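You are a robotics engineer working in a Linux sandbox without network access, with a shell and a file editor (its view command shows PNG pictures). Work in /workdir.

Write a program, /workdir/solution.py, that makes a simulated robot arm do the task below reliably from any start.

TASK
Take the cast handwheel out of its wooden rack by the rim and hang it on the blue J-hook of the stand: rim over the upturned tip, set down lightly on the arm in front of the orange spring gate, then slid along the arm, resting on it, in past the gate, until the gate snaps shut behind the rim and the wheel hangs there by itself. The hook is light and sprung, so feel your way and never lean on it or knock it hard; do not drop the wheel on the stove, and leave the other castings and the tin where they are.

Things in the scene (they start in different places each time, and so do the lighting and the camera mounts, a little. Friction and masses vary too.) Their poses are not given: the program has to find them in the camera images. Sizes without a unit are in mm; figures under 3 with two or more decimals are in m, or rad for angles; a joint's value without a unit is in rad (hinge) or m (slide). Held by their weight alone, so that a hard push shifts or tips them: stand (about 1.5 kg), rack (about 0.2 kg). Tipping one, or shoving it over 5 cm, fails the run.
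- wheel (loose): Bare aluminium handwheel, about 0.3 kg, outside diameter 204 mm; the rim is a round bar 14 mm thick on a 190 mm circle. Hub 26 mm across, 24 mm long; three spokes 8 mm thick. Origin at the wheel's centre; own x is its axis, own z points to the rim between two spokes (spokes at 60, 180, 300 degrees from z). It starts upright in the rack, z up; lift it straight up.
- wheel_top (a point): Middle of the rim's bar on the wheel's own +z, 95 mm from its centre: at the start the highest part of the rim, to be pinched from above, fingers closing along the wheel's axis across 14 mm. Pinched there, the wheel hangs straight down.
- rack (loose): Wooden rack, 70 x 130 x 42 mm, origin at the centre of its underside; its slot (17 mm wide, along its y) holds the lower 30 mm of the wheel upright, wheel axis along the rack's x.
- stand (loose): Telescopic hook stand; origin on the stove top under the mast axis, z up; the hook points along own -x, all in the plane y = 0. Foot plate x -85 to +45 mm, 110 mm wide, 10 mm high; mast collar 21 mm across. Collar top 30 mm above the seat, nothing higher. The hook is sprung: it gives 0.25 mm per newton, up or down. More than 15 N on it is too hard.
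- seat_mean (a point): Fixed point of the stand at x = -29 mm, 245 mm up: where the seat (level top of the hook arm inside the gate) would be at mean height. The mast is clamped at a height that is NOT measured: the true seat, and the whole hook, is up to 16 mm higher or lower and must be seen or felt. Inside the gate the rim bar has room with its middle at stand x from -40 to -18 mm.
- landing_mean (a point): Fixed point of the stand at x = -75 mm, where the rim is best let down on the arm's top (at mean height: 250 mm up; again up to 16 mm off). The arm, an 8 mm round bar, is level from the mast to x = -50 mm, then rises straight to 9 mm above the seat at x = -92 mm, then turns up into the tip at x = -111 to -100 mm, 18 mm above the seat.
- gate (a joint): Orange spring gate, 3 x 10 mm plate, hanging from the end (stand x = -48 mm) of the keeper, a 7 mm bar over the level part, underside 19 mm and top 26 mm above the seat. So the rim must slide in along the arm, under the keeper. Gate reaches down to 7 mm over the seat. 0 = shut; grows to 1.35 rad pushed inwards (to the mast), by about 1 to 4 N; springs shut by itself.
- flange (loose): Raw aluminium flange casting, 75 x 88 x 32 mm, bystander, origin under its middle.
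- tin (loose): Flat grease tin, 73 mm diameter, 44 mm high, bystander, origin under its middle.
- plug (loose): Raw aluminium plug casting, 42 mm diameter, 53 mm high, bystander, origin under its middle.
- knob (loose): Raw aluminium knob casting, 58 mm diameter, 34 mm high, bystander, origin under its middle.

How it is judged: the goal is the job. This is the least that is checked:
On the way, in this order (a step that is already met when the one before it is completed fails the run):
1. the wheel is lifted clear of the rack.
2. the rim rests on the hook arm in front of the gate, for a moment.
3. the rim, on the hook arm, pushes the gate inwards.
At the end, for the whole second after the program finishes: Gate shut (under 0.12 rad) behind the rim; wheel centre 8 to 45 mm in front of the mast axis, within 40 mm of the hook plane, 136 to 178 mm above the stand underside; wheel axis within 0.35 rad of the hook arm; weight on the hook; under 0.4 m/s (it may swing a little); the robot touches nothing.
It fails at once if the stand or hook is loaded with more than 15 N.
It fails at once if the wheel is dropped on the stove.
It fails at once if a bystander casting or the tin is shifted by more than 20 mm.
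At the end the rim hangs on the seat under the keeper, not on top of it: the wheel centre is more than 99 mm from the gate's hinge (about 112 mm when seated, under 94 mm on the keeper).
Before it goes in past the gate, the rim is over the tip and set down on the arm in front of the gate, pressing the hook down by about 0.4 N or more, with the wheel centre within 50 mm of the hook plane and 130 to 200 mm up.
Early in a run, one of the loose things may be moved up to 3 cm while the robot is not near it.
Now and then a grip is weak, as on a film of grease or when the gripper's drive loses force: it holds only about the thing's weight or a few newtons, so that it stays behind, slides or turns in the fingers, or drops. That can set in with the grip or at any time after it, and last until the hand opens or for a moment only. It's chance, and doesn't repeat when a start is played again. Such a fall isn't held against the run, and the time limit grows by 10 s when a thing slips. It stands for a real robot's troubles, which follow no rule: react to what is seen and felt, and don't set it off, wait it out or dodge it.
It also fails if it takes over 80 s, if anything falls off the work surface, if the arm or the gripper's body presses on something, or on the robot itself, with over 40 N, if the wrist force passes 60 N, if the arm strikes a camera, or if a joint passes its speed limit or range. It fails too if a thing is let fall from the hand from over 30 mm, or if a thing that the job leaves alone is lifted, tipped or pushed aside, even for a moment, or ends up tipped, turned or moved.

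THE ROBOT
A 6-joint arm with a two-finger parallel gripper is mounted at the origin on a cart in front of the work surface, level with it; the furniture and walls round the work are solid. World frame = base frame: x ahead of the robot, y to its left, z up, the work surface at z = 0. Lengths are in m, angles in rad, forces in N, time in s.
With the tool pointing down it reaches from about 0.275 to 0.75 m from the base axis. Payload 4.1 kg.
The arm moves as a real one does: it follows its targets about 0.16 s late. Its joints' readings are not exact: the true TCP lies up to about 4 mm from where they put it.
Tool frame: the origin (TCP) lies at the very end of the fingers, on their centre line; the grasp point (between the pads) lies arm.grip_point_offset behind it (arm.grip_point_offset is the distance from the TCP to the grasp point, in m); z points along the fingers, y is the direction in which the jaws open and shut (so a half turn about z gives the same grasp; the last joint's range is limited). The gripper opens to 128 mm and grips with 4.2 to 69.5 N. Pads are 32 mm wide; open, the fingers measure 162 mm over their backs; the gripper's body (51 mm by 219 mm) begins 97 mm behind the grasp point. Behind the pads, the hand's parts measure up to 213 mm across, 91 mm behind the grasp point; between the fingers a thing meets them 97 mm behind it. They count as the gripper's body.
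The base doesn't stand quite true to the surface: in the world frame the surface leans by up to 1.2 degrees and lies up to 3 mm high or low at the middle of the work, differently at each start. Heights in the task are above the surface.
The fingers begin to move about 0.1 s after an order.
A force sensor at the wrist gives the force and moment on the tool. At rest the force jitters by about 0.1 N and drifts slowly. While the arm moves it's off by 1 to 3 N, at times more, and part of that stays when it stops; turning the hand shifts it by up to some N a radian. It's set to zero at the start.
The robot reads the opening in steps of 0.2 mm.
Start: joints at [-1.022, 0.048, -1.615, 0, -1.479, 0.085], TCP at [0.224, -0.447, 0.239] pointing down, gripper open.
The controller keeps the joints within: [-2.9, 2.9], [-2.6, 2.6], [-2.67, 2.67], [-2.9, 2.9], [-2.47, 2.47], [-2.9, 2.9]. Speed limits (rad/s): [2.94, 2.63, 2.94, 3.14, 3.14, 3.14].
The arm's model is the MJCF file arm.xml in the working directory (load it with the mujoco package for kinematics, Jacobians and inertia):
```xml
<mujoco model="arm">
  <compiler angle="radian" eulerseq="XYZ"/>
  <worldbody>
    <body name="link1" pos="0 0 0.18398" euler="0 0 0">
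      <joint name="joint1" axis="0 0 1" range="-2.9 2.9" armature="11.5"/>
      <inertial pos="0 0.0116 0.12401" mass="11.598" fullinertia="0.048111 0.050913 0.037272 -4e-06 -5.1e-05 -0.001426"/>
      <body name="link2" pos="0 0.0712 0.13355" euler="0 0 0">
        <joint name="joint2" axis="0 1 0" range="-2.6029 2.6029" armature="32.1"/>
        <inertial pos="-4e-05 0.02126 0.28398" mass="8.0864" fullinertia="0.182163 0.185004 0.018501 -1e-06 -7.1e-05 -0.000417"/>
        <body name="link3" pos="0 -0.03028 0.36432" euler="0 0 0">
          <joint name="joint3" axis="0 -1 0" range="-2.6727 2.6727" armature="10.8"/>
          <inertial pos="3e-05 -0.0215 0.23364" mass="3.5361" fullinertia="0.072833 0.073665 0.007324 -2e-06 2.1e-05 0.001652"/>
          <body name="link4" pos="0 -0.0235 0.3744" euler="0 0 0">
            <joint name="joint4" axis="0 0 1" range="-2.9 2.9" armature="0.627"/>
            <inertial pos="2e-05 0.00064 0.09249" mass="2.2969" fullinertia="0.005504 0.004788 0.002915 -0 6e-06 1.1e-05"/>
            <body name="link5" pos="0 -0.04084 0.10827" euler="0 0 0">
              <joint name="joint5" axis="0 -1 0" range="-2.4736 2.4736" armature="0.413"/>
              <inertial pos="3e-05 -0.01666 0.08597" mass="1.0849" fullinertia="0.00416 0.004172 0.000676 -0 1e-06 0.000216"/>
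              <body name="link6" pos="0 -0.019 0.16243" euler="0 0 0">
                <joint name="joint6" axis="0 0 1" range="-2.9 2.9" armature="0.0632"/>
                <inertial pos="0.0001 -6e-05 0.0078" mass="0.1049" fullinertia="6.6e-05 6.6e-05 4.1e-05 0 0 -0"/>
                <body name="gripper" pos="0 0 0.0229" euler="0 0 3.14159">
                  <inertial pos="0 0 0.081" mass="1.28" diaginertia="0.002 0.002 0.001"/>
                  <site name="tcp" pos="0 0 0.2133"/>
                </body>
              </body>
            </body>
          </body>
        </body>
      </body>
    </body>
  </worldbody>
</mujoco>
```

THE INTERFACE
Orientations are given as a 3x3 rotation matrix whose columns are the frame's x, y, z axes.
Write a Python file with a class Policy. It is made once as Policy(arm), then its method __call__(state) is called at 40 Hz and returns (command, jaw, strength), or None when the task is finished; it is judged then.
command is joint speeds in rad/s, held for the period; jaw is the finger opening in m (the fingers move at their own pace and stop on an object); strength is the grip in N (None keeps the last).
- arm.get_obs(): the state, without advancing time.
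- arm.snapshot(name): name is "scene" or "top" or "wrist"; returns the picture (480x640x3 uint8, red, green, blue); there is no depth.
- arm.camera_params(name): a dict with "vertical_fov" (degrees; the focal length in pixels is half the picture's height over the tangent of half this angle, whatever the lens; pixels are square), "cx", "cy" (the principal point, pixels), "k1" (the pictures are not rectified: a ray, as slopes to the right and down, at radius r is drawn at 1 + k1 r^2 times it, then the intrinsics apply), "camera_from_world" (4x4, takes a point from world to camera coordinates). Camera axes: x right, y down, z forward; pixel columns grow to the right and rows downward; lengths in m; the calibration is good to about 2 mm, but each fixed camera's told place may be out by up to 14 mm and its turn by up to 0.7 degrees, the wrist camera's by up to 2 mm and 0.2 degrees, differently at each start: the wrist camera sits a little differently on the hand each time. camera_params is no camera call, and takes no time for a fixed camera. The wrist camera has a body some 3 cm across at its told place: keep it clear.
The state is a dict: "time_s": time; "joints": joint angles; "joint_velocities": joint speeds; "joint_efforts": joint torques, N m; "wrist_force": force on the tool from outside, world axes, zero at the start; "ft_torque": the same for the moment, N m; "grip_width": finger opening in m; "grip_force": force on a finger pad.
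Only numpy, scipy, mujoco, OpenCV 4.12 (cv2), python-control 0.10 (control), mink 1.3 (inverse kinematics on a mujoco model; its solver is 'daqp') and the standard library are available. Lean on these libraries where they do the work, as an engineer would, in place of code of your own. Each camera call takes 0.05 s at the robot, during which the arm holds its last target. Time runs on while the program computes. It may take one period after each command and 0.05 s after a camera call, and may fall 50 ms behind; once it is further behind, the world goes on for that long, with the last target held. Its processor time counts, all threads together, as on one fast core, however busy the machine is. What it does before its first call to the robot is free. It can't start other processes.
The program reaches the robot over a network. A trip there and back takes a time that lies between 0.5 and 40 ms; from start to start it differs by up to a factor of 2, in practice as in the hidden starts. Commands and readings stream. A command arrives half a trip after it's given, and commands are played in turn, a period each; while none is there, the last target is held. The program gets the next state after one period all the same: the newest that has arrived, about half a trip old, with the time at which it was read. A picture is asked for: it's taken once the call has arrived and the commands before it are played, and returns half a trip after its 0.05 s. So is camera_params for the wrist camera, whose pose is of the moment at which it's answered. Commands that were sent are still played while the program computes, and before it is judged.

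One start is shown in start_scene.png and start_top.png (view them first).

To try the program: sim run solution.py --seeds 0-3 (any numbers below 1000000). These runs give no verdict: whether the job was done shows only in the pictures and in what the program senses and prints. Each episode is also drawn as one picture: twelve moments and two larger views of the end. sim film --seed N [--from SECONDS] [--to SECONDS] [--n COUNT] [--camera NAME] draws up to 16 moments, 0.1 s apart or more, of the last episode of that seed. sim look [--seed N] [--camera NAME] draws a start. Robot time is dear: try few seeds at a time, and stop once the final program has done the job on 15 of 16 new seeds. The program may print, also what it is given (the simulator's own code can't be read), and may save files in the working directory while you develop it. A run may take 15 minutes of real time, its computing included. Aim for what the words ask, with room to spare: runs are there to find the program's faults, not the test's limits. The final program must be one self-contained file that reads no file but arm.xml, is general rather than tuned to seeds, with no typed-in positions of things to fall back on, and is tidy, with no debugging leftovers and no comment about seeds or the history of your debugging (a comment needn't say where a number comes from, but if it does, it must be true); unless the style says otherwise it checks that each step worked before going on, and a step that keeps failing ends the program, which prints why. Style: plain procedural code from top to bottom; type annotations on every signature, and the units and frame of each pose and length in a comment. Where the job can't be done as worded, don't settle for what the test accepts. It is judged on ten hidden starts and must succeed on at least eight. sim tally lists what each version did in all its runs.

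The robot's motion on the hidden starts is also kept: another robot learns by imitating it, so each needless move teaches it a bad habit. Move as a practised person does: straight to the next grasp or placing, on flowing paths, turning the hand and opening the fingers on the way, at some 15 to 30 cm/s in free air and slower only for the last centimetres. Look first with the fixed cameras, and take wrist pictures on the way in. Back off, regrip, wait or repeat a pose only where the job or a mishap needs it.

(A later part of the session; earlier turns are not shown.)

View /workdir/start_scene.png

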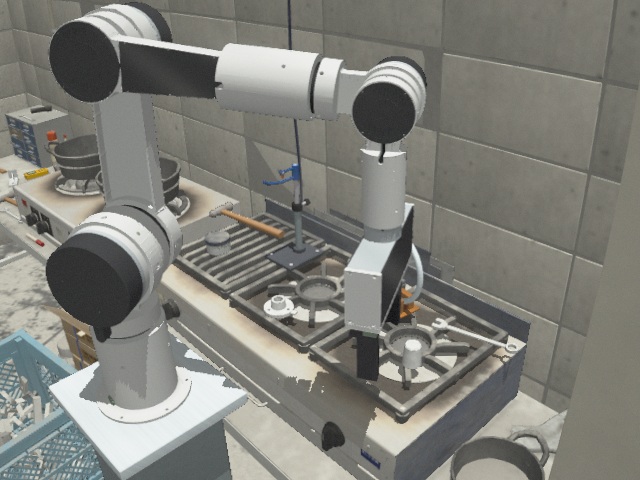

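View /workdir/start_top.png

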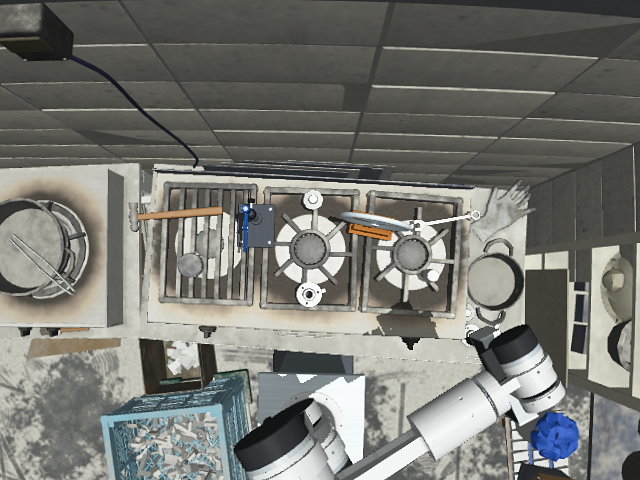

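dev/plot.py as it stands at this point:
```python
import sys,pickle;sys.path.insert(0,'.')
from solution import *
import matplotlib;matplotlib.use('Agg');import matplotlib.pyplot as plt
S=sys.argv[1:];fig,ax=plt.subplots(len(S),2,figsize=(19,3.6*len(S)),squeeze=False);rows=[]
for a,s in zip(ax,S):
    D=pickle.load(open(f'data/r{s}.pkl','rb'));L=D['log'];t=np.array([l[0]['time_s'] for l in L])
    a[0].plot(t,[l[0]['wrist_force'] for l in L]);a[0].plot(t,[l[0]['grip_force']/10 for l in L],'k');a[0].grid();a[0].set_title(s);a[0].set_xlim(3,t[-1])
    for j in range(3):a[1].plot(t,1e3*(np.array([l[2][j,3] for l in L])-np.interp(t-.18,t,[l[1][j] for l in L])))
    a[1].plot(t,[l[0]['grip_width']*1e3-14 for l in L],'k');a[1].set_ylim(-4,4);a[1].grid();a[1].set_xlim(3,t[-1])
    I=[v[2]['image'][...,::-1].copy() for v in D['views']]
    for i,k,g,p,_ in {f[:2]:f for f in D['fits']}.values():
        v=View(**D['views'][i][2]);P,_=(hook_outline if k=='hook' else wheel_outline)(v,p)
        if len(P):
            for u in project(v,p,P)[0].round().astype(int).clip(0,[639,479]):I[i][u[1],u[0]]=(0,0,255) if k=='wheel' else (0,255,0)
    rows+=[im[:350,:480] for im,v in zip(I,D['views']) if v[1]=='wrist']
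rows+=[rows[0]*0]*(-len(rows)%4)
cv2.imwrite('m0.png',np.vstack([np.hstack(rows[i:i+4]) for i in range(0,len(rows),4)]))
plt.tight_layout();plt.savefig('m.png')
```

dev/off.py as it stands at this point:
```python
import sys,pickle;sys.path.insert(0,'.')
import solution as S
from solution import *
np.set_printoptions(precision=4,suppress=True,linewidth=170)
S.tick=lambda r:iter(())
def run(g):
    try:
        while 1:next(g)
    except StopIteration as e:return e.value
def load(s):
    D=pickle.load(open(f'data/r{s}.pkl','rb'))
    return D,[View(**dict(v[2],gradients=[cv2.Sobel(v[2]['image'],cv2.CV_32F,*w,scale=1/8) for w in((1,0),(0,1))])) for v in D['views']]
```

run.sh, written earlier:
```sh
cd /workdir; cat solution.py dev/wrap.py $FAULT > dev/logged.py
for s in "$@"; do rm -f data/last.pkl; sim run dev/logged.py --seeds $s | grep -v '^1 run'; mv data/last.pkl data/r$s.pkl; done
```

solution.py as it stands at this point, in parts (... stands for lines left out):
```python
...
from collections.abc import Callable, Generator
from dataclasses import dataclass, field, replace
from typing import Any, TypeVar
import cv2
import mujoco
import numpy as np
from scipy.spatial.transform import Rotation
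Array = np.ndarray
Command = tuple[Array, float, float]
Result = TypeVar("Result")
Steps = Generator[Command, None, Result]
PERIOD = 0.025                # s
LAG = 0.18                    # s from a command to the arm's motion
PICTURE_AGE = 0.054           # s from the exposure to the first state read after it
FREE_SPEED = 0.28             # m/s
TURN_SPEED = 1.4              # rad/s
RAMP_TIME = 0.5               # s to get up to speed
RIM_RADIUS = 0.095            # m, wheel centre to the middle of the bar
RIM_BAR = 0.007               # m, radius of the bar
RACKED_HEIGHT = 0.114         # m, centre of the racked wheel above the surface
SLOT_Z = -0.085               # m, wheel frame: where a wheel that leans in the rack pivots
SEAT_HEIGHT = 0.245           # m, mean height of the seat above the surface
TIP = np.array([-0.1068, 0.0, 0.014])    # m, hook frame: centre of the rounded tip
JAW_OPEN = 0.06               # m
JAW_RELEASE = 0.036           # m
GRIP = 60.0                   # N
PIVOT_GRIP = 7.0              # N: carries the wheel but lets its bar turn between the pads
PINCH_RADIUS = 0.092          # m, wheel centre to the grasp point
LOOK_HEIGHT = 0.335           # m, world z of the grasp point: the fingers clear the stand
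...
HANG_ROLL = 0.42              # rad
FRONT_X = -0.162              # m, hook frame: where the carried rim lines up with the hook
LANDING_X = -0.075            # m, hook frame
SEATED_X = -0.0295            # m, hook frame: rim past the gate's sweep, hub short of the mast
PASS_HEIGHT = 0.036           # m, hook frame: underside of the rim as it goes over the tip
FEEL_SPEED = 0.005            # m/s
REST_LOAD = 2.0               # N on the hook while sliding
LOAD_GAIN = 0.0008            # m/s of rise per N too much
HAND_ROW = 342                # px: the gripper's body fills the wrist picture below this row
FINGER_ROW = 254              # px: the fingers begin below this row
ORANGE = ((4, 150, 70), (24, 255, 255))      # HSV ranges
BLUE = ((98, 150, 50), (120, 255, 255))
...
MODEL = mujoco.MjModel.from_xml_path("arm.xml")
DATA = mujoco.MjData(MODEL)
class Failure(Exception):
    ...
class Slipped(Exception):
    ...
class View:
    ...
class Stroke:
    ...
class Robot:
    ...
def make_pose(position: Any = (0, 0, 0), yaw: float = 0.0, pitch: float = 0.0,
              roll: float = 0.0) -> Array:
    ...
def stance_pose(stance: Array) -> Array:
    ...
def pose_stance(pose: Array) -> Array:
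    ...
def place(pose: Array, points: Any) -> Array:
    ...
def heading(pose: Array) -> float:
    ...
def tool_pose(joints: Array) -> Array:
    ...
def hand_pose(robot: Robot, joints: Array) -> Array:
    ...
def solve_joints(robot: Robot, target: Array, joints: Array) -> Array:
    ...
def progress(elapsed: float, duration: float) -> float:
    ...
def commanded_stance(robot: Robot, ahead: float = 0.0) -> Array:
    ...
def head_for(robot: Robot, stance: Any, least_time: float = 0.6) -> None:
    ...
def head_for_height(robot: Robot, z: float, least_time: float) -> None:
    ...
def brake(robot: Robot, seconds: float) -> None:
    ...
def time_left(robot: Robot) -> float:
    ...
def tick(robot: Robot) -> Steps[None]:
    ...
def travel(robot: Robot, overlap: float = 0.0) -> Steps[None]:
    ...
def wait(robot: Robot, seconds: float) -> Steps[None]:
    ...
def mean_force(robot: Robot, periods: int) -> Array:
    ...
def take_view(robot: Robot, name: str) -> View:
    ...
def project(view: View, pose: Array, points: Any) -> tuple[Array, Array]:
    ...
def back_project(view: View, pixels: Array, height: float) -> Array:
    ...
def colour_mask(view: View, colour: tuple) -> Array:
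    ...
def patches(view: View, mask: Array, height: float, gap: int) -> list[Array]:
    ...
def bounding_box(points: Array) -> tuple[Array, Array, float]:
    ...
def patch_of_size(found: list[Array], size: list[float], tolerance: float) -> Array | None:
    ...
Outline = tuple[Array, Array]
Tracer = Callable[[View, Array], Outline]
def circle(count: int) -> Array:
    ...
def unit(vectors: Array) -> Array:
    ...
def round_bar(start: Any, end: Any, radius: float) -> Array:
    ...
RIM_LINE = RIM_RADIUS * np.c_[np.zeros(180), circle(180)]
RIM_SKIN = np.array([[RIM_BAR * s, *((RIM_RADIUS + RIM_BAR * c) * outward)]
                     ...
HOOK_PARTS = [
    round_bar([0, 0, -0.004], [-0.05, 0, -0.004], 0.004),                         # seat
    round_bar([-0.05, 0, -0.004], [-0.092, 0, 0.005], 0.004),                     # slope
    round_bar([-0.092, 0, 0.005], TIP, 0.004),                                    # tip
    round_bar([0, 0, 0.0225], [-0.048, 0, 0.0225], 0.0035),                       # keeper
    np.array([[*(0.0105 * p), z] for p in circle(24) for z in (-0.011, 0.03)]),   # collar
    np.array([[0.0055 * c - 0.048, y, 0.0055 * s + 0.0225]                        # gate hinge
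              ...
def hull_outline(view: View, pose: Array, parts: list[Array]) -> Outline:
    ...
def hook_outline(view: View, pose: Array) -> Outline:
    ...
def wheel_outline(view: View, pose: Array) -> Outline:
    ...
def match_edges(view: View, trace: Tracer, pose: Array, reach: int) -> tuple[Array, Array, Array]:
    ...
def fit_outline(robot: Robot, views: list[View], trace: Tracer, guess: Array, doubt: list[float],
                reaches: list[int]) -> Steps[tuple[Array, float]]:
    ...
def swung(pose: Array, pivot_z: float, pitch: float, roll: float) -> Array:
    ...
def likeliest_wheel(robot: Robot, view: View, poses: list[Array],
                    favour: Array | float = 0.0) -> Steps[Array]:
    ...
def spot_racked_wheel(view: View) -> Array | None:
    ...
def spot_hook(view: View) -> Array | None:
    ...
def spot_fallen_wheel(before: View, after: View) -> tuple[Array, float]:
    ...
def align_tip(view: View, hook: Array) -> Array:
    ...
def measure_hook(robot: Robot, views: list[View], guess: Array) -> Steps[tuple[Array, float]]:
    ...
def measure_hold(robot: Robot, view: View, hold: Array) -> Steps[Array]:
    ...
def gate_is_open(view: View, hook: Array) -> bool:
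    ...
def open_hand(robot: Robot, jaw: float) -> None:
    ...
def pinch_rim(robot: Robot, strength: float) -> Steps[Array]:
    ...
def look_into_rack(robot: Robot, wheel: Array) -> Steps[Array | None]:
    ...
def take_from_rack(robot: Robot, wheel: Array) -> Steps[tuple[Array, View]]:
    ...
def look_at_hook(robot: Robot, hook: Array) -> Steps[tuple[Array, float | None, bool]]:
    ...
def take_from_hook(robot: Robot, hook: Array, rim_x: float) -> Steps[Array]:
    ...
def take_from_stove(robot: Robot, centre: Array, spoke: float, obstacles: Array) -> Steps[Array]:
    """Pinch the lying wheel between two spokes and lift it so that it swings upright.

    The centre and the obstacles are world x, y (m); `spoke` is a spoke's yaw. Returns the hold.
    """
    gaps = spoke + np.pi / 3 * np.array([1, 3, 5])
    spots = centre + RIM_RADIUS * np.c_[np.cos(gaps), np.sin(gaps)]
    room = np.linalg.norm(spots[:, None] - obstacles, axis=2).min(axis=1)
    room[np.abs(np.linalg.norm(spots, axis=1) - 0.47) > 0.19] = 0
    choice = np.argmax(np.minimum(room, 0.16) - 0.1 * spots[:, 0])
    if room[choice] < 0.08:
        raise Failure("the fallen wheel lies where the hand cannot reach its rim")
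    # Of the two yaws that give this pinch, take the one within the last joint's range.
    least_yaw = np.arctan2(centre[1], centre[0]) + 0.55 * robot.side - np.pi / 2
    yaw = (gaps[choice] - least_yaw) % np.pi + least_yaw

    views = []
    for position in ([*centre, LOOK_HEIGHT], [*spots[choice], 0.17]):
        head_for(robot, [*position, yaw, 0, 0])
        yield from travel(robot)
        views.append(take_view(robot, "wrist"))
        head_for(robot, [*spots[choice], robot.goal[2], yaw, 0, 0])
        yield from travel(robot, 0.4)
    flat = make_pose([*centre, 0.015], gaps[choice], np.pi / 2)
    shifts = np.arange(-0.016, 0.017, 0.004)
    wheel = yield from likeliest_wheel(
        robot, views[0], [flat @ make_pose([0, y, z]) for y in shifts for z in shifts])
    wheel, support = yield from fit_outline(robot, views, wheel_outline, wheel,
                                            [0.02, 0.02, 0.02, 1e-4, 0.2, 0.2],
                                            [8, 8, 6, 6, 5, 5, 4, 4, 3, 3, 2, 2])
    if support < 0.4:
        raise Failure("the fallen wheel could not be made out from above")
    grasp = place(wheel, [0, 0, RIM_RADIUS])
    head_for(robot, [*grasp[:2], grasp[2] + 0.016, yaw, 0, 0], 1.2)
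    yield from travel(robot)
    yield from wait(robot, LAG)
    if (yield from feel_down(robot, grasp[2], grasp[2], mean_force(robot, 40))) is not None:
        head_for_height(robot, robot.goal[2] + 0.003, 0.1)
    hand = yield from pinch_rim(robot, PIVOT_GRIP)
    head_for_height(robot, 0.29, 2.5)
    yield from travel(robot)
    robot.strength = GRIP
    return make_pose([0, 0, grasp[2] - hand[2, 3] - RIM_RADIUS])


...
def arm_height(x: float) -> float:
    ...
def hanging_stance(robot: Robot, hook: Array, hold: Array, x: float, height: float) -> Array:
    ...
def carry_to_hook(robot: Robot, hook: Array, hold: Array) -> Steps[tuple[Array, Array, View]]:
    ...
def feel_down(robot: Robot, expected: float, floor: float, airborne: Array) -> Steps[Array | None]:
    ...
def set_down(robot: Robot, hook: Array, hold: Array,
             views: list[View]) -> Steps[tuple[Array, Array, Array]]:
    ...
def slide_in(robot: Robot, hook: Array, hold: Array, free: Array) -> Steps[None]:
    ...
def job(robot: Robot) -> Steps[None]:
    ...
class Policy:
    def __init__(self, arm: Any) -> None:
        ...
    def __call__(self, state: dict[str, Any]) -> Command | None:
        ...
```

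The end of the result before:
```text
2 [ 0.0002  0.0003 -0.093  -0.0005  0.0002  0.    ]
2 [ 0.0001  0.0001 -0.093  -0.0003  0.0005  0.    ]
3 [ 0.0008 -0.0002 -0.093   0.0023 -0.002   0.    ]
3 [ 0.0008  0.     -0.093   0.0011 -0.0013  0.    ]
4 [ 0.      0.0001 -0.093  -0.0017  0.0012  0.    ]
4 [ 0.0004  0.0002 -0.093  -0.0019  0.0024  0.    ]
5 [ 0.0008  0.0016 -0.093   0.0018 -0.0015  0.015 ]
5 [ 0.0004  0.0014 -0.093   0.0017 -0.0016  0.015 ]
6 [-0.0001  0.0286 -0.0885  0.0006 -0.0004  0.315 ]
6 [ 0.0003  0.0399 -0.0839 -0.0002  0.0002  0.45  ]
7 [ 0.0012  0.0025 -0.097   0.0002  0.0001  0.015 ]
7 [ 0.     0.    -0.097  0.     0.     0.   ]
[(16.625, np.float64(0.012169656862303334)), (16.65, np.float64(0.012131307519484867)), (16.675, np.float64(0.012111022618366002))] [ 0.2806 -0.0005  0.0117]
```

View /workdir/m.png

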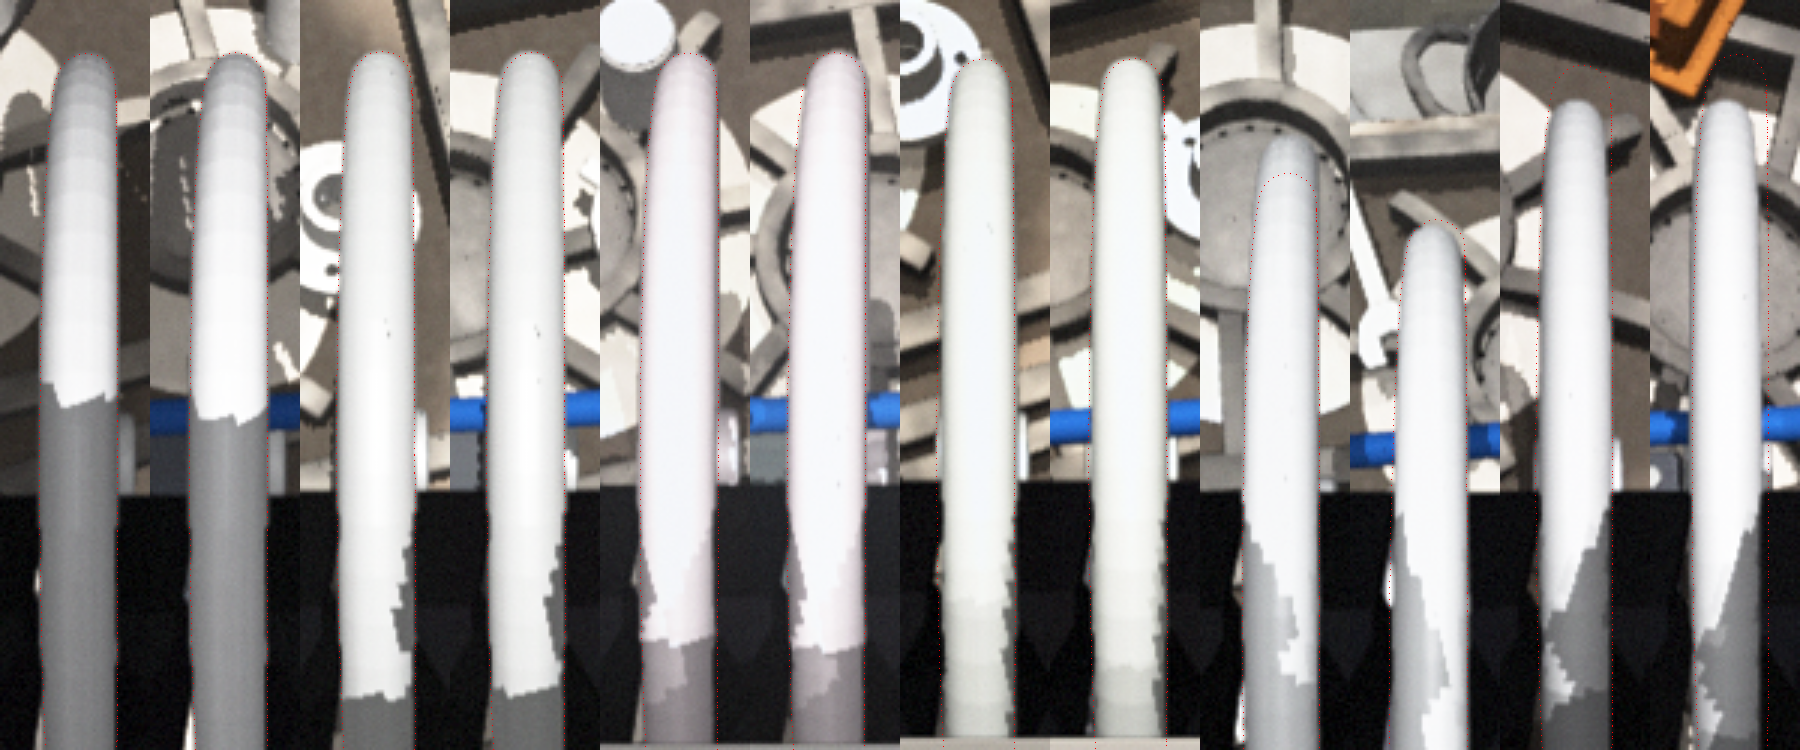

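```bash
cd /workdir; cat dev/ed.py - > dev/edit5.py <<'E'
rep('''    if (yield from feel_down(robot, grasp[2], grasp[2], mean_force(robot, 40))) is not None:
''','''    touch = yield from feel_down(robot, grasp[2], grasp[2] - 0.004, mean_force(robot, 40))
    if touch is not None:
''')
rep('robot.goal[2] + 0.003, 0.1)','robot.goal[2] + 0.0015, 0.1)')
rep('    return make_pose([0, 0, grasp[2] - hand[2, 3] - RIM_RADIUS])\n','''    # In turning, the bar rolls towards the fingertips by about its own radius.
    return make_pose([0, 0, grasp[2] - hand[2, 3] - RIM_BAR - RIM_RADIUS])
''')
E
python dev/edit5.py
cat > dev/fC.py <<'E'
_F={'c':None};_fd=feel_down
def feel_down(robot,*a):
    if _F['c'] is None:_F['c']=robot.state['time_s']
    return (yield from _fd(robot,*a))
def _fault(s,st,c):
    if _F['c'] and 0<st['time_s']-_F['c']<.3:return c[0],.016,c[2]
    return c
E
sed -i 's/t+1.1/t+1.6/' dev/fB.py
bash dev/run.sh 5; FAULT=dev/fC.py bash dev/run.sh 3;FAULT=dev/fB.py bash dev/run.sh 8; python dev/plot.py 5 3 8
```

View /workdir/m.png

View /workdir/m0.png

```text
seed 5: ran (16.52 s)
  peaks (forces smoothed over 0.04 s; joint_speed as a share of its limit): {'wrist_N': 12.36, 'joint_speed': 0.33}
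  printed:
    2.51 wheel [ 0.5643 -0.1769  0.1109] [-0.136 -0.006  0.   ] d [-0.4 -1.  -3.1] 0.65
    2.61 wheel [ 0.5637 -0.1766  0.108 ] [-0.142 -0.002  0.   ] d [-0.6  0.3 -2.8] 0.81
    6.79 hook [0.6023 0.2    0.2388] [-0.316  0.001 -0.004] d [-1.   0.2 -0.3] 0.61
    6.84 wheel [0.4782 0.2278 0.1866] [-0.31   0.     0.416] d [-0.1  0.1  0. ] 0.75
    7.07 wheel [0.4783 0.2283 0.1868] [-0.31   0.     0.416] d [0.1 0.4 0.2] 0.77
    HOLD [-0.      0.0001 -0.0928] -> [-0.0001  0.0006 -0.0928 -0.0002 -0.0001 -0.    ]
    8.25 hook [0.6012 0.1985 0.2444] [-0.317  0.002 -0.001] d [-1.1 -1.5  5.6] 0.47
    8.3 wheel [0.5292 0.2243 0.1838] [-0.318  0.003  0.418] d [-0.  0. -0.] 0.86
    8.53 wheel [0.5292 0.2242 0.1837] [-0.318  0.003  0.418] d [-0.  -0.1 -0. ] 0.86
    HOLD [-0.0001  0.0006 -0.0928] -> [-0.0002  0.0005 -0.0928 -0.0001 -0.0003 -0.    ]
    TOUCH 8.625 [ 0.8  0.6 20.2] [ 0.05 -0.97 -3.68]
    GATE open True
    GATE open True
    GATE open False
    14.94 hook [0.6068 0.192  0.26  ] [-0.313  0.001  0.008] d [ 4.5 -8.  21.2] 0.9
    15.22 wheel [0.5797 0.205  0.171 ] [-0.297 -0.005  0.008] d [ 2.3  2.8 -1. ] 0.7
    GATE open False
    END rim x -0.030257051471370543 hook moved [ 4.5 -8.  21.2]
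    The wheel hangs on the seat, with the gate shut behind it.
seed 5 drawn, picture: /workdir/pics/film_12_5.png
seed 3: ran (19.69 s)
  peaks (forces smoothed over 0.04 s; joint_speed as a share of its limit): {'wrist_N': 3.93, 'joint_speed': 0.34}
  printed:
    2.66 wheel [ 0.5645 -0.1732  0.1145] [ 0.068 -0.029  0.   ] d [-1.5  1.8  0.5] 0.5
    2.76 wheel [ 0.5632 -0.1732  0.1138] [ 0.062 -0.015  0.   ] d [-1.3  0.  -0.7] 0.73
    6.77 hook [0.5827 0.1361 0.2469] [-0.228 -0.003  0.003] d [-0.3  0.4  2.1] 0.93
    6.82 wheel [0.4259 0.1721 0.1939] [-0.231 -0.004  0.416] d [ 0. -0. -0.] 0.67
    7.04 wheel [0.4258 0.1718 0.1937] [-0.231 -0.004  0.416] d [-0.1 -0.3 -0.1] 0.66
    HOLD [ 0.      0.0003 -0.0929] -> [ 0.     -0.     -0.0929 -0.0027 -0.0026  0.    ]
    8.22 hook [0.5816 0.1359 0.248 ] [-0.226 -0.     0.007] d [-1.1 -0.3  1.1] 0.77
    8.28 wheel [0.5081 0.1536 0.1937] [-0.231 -0.     0.42 ] d [-0.2  0.  -0. ] 0.72
    8.5 wheel [0.5081 0.1537 0.1937] [-0.231 -0.     0.42 ] d [-0.  0. -0.] 0.73
    HOLD [ 0.     -0.     -0.0929] -> [-0.0002 -0.     -0.093  -0.0042 -0.0041  0.    ]
    TOUCH 8.775 [ 1.   0.5 15.2] [-0.46 -0.33 -3.25]
    At 9.1 s the rim slid out of the fingers.
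    10.25 hook [0.5813 0.1355 0.2455] [-0.227 -0.001  0.004] d [-0.3 -0.3 -2.5] 0.85
    10.53 wheel [0.5459 0.1443 0.1576] [-0.216  0.001  0.004] d [0.4 0.1 0.2] 0.23
    10.68 wheel [0.5465 0.1444 0.1579] [-0.204  0.001  0.004] d [0.7 0.1 0.2] 0.26
    10.82 wheel [0.5468 0.1443 0.1578] [-0.2    0.001  0.004] d [ 0.2 -0.1 -0. ] 0.25
    GATE open False
    END rim x None hook moved [-0.3 -0.3 -2.5]
    18.39 wheel [-0.1695 -0.3576  0.0223] [-2.621  1.522  0.835] d [-0.2 -1.1  7.3] 0.19
    Stopped: the fallen wheel could not be made out from above.
seed 3 drawn, picture: /workdir/pics/film_13_3.png
seed 8: ran (14.92 s)
  peaks (forces smoothed over 0.04 s; joint_speed as a share of its limit): {'wrist_N': 4.49, 'joint_speed': 0.41}
  printed:
    3.33 wheel [0.5883 0.1903 0.1154] [ 0.2   -0.002 -0.   ] d [5.4 2.  1.4] 0.33
    3.43 wheel [0.5877 0.1975 0.1151] [ 0.208  0.004 -0.   ] d [ 0.6  1.3 -0.3] 0.75
    At 6.9 s the rim slid out of the fingers.
    13.62 wheel [ 0.2067 -0.6166  0.0144] [ 1.633  1.405 -0.096] d [ 0.6 -1.6 -0.6] 0.14
    Stopped: the fallen wheel could not be made out from above.
seed 8 drawn, picture: /workdir/pics/film_14_8.png
```

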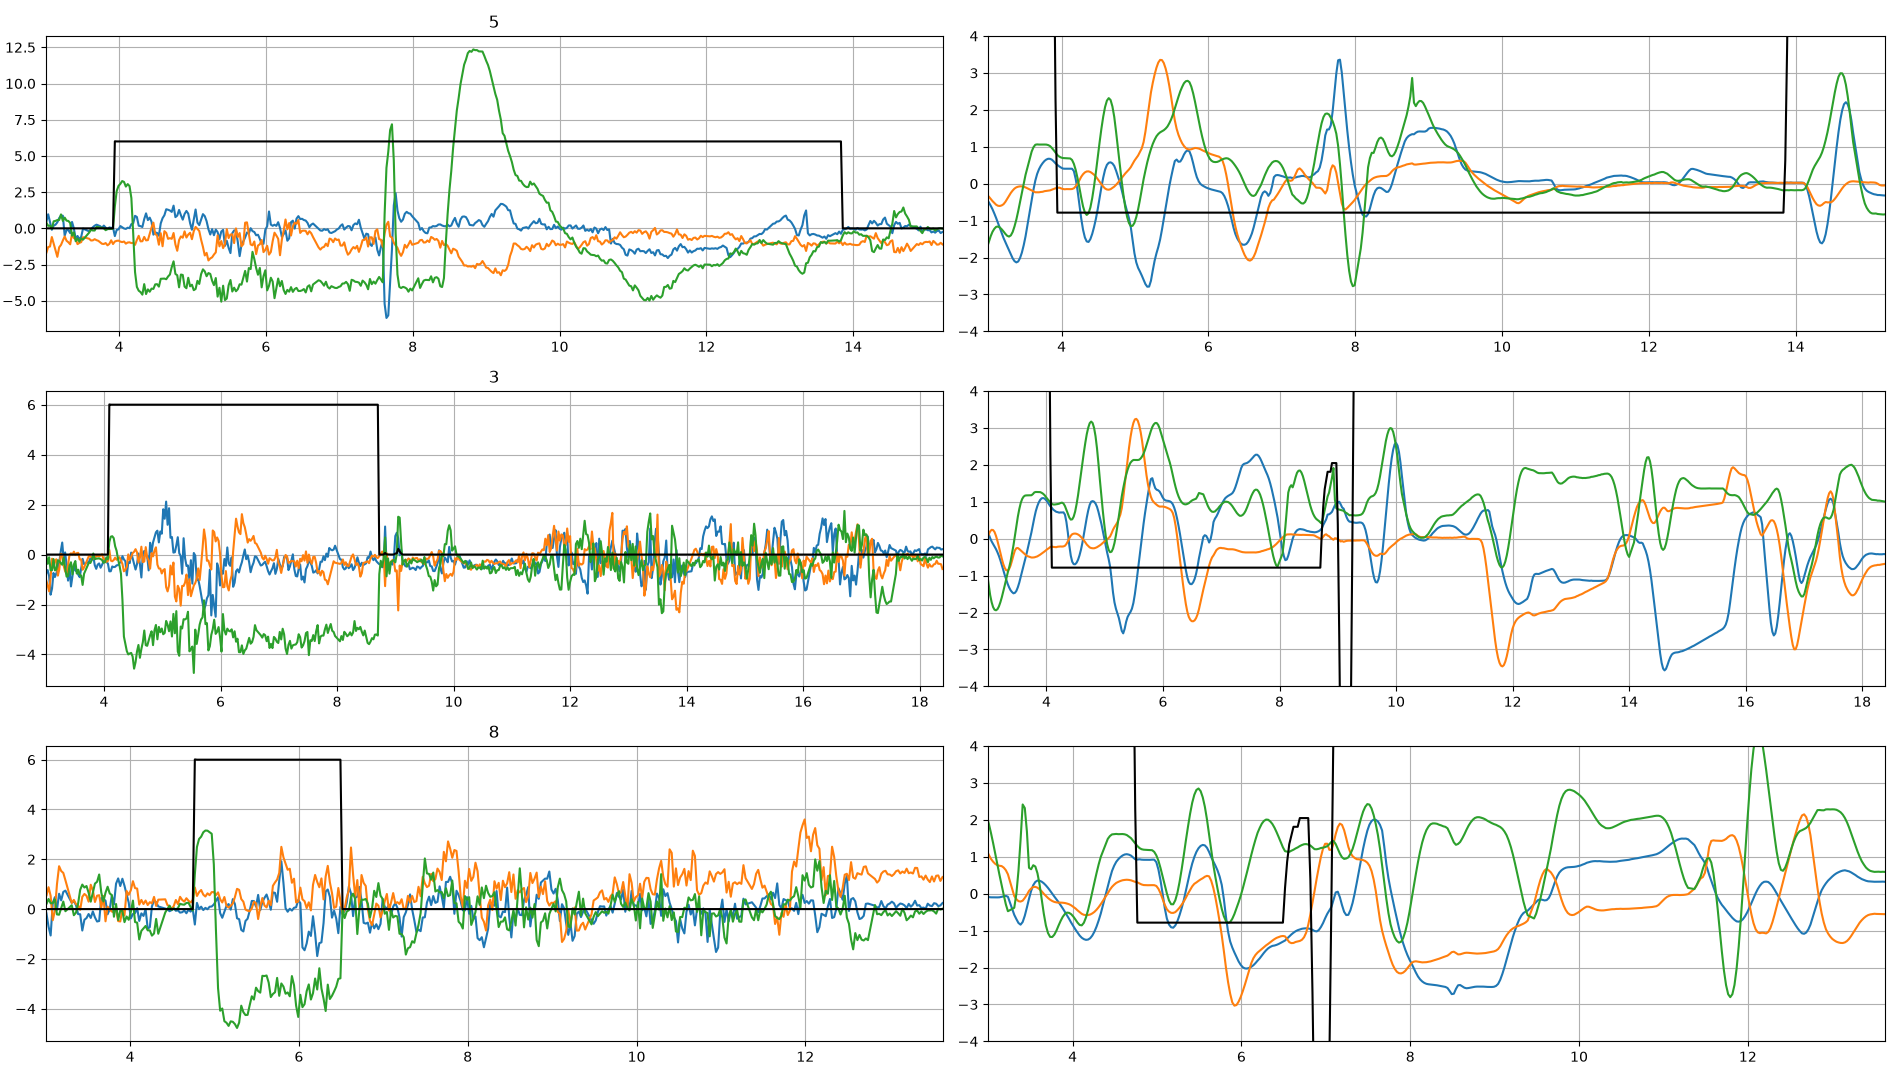

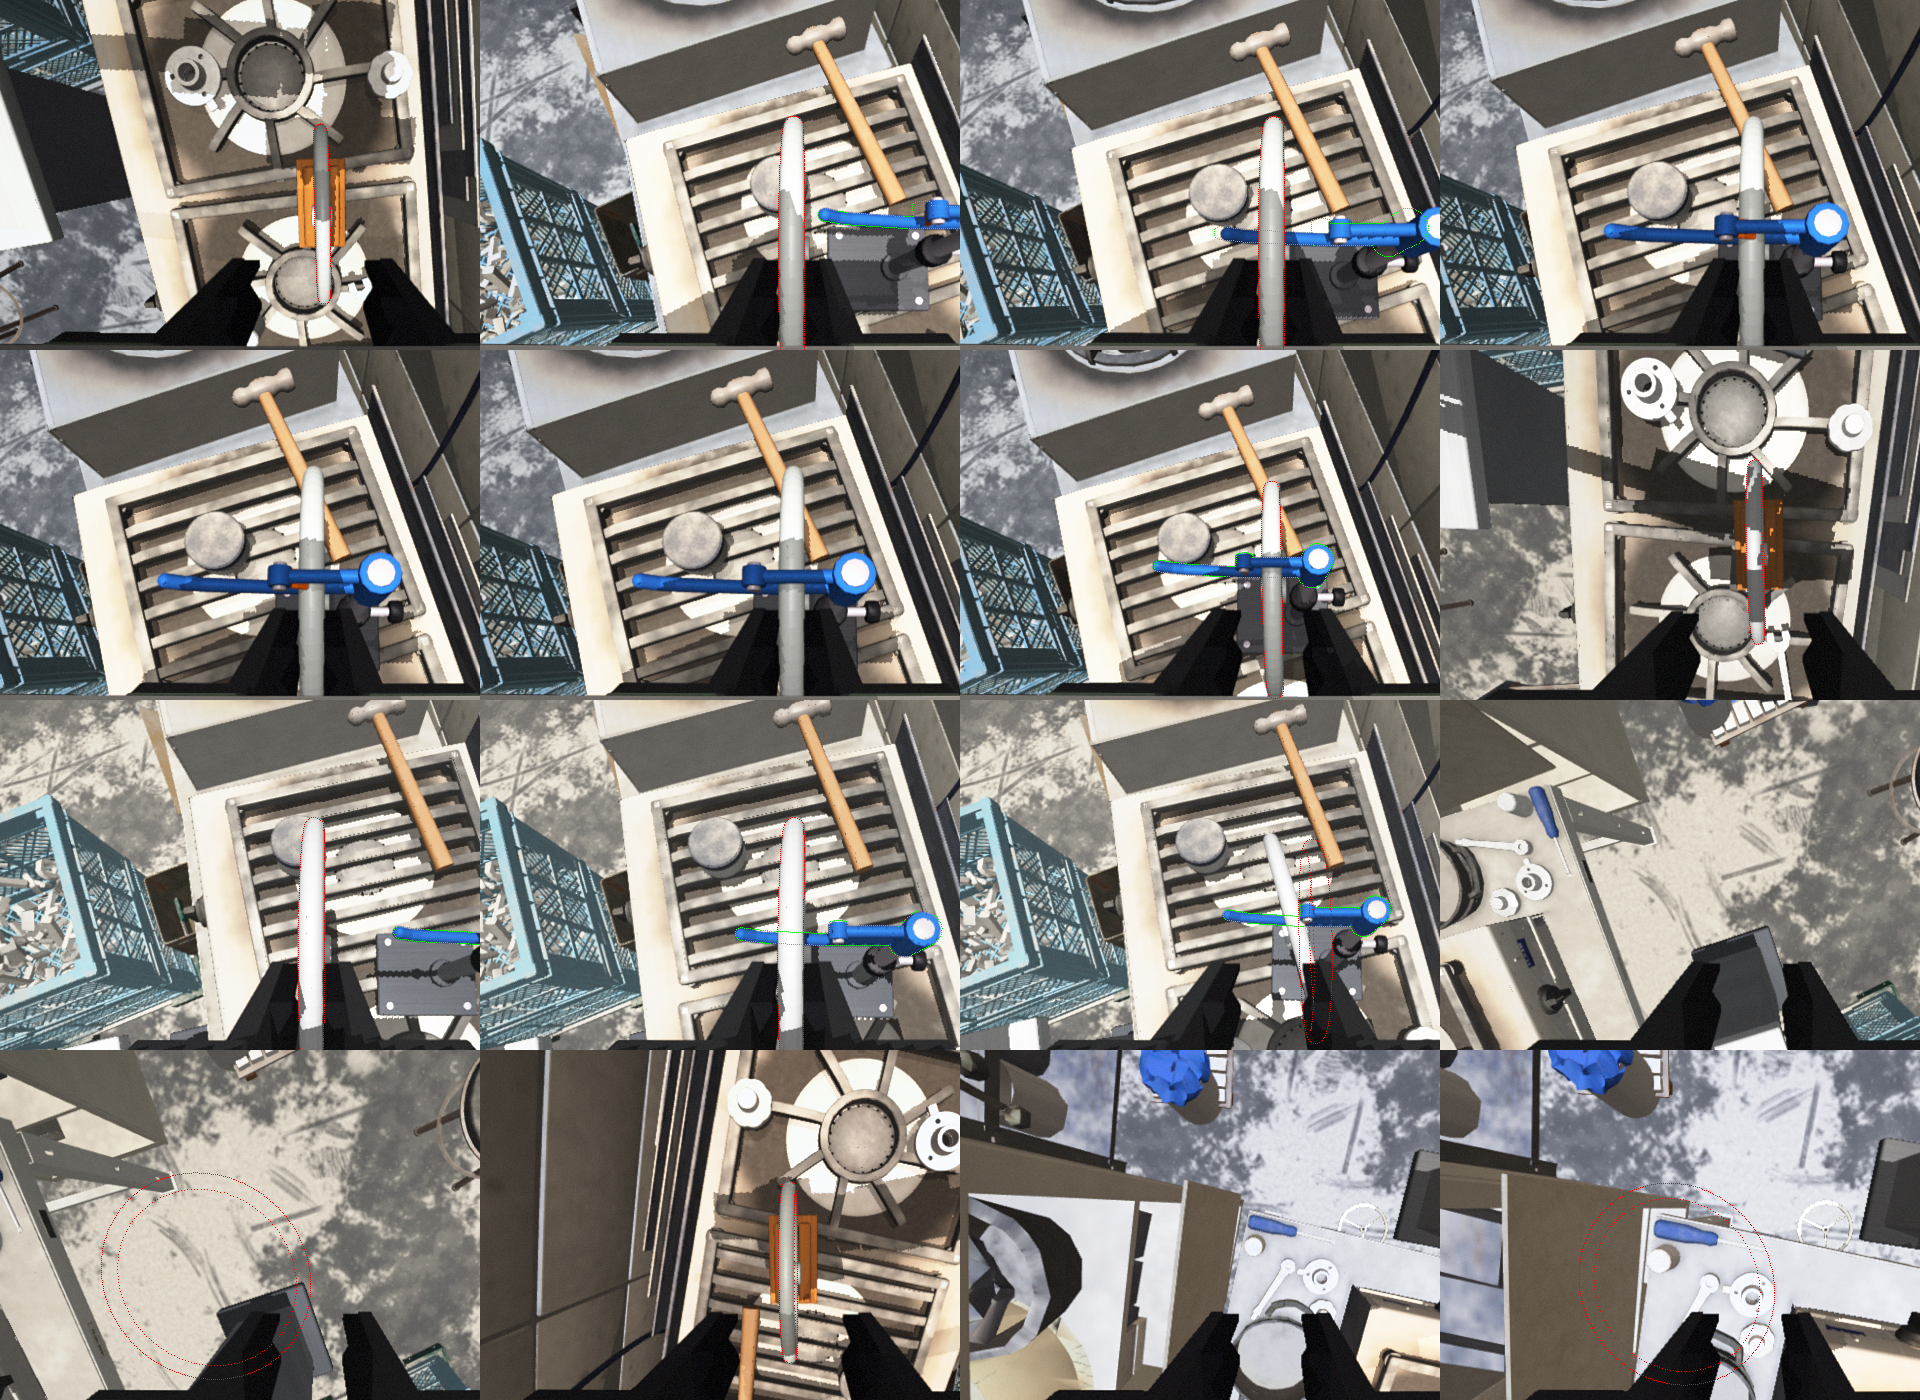

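```bash
cd /workdir; cat > dev/i.py <<'E'
from off import *
I=[]
for s in(2,3,4,5,6,7,8):
    D,V=load(s);T=[v for v,d in zip(V,D['views']) if d[1]=='top']
    h=[f for f in D['fits'] if f[1]=='hook'];e=D['fits'][1][3][:3,3]-spot_racked_wheel(T[0])[:3,3]
    print(s,'err',e,[None if (p:=spot_hook(t)) is None else pose_stance(make_pose(e)@p)[:4] for t in T[:2]],pose_stance(h[-1][3])[:4] if h else '')
    u=project(T[0],spot_hook(T[0]),[[-.05,0,0]])[0][0].astype(int);c=np.s_[u[1]-40:u[1]+40,u[0]-30:u[0]+30]
    I.append(np.vstack([x for t in T[:2] for x in(t.image[c][...,::-1],cv2.cvtColor(colour_mask(t,BLUE)[c],8))]))
    if len(T)>2:
        changed=(cv2.absdiff(T[0].image,T[2].image).max(axis=2)>20).astype('f4');r=.095*T[0].lens[0,0]/T[0].pose[2,3];sp=np.arange(-int(r)-9,int(r)+10);o=abs(np.hypot(*np.meshgrid(sp,sp))-r);a,b=o<2,(o>4)&(o<8);print('ring',cv2.filter2D(changed,-1,a/a.sum()-b/b.sum()).max())
    if h:
        v=V[h[0][0]];g=h[0][2];o=[]
        for z in np.arange(.22,.275,.008):
            g=g.copy();g[2,3]=z;g=align_tip(v,g);of,f,_=match_edges(v,hook_outline,g,5);p,su=run(measure_hook(None,[v],g));o.append(f'{z:.3f}[{np.mean(f*(1-(of/5)**2)):.2f}]>{p[2,3]:.4f}({su:.2f})')
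        print('   ',*o)
cv2.imwrite('m.png',cv2.resize(np.hstack(I),None,fx=4,fy=4,interpolation=0))
E
python dev/i.py
```

View /workdir/m.png

```text
2 err [-0.0096 -0.0052 -0.0029] [array([ 0.6095, -0.1542,  0.2421, -0.313 ]), array([ 0.6248, -0.1442,  0.2421, -0.316 ])] [ 0.6219 -0.1424  0.2483 -0.3078]
    0.220[0.60]>0.2345(0.56) 0.228[0.61]>0.2467(0.96) 0.236[0.73]>0.2467(0.96) 0.244[0.90]>0.2468(0.96) 0.252[0.86]>0.2468(0.96) 0.260[0.77]>0.2469(0.96) 0.268[0.65]>0.2470(0.96)
3 err [ 0.0007  0.0123 -0.0002] [array([ 0.5609,  0.1452,  0.2448, -0.2382]), array([ 0.584 ,  0.1369,  0.2448, -0.2309])] [ 0.5813  0.1355  0.2455 -0.2272]
ring 0.33261457
    0.220[0.65]>0.2373(0.61) 0.228[0.71]>0.2468(0.92) 0.236[0.79]>0.2468(0.92) 0.244[0.89]>0.2469(0.92) 0.252[0.81]>0.2470(0.93) 0.260[0.65]>0.2471(0.93) 0.268[0.54]>0.2471(0.93)
4 err [ 0.0177 -0.0019 -0.0008] [array([ 0.618 , -0.1698,  0.2442, -0.2448]), array([ 0.6359, -0.1786,  0.2442, -0.2435])] [ 0.6299 -0.1842  0.2551 -0.2182]
    0.220[0.56]>0.2147(0.44) 0.228[0.56]>0.2311(0.55) 0.236[0.57]>0.2542(0.93) 0.244[0.59]>0.2542(0.93) 0.252[0.72]>0.2543(0.93) 0.260[0.78]>0.2543(0.93) 0.268[0.76]>0.2544(0.93)
5 err [ 0.0065 -0.0025 -0.006 ] [array([ 0.6336,  0.18  ,  0.239 , -0.3143]), array([ 0.6336,  0.1801,  0.239 , -0.3115])] [ 0.6068  0.192   0.26   -0.313 ]
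    0.220[0.61]>0.2251(0.51) 0.228[0.59]>0.2250(0.49) 0.236[0.63]>0.2384(0.59) 0.244[0.65]>0.2614(0.94) 0.252[0.74]>0.2614(0.94) 0.260[0.95]>0.2614(0.94) 0.268[0.79]>0.2614(0.94)
6 err [0.0061 0.0094 0.0038] [array([ 0.6517, -0.1548,  0.2488, -0.1226]), array([ 0.6752, -0.1567,  0.2488, -0.1119])] [ 0.6661 -0.1609  0.2604 -0.1109]
    0.220[0.57]>0.2207(0.44) 0.228[0.55]>0.2372(0.57) 0.236[0.61]>0.2518(0.56) 0.244[0.65]>0.2604(0.94) 0.252[0.80]>0.2604(0.94) 0.260[0.94]>0.2605(0.94) 0.268[0.84]>0.2606(0.94)
7 err [-0.005  -0.0014  0.0001] [array([0.6057, 0.1878, 0.2451, 0.2504]), array([0.5929, 0.1803, 0.2451, 0.2485])] [0.5949 0.1806 0.2491 0.2273]
ring 0.79611087
    0.220[0.65]>0.2485(0.94) 0.228[0.74]>0.2487(0.94) 0.236[0.76]>0.2489(0.94) 0.244[0.79]>0.2491(0.94) 0.252[0.73]>0.2492(0.94) 0.260[0.69]>0.2493(0.94) 0.268[0.61]>0.2494(0.94)
8 err [0.0048 0.0091 0.0011] [array([ 0.636 , -0.1691,  0.2461, -0.0926]), array([ 0.6517, -0.1668,  0.2461, -0.102 ])] 
ring 0.25727874
```

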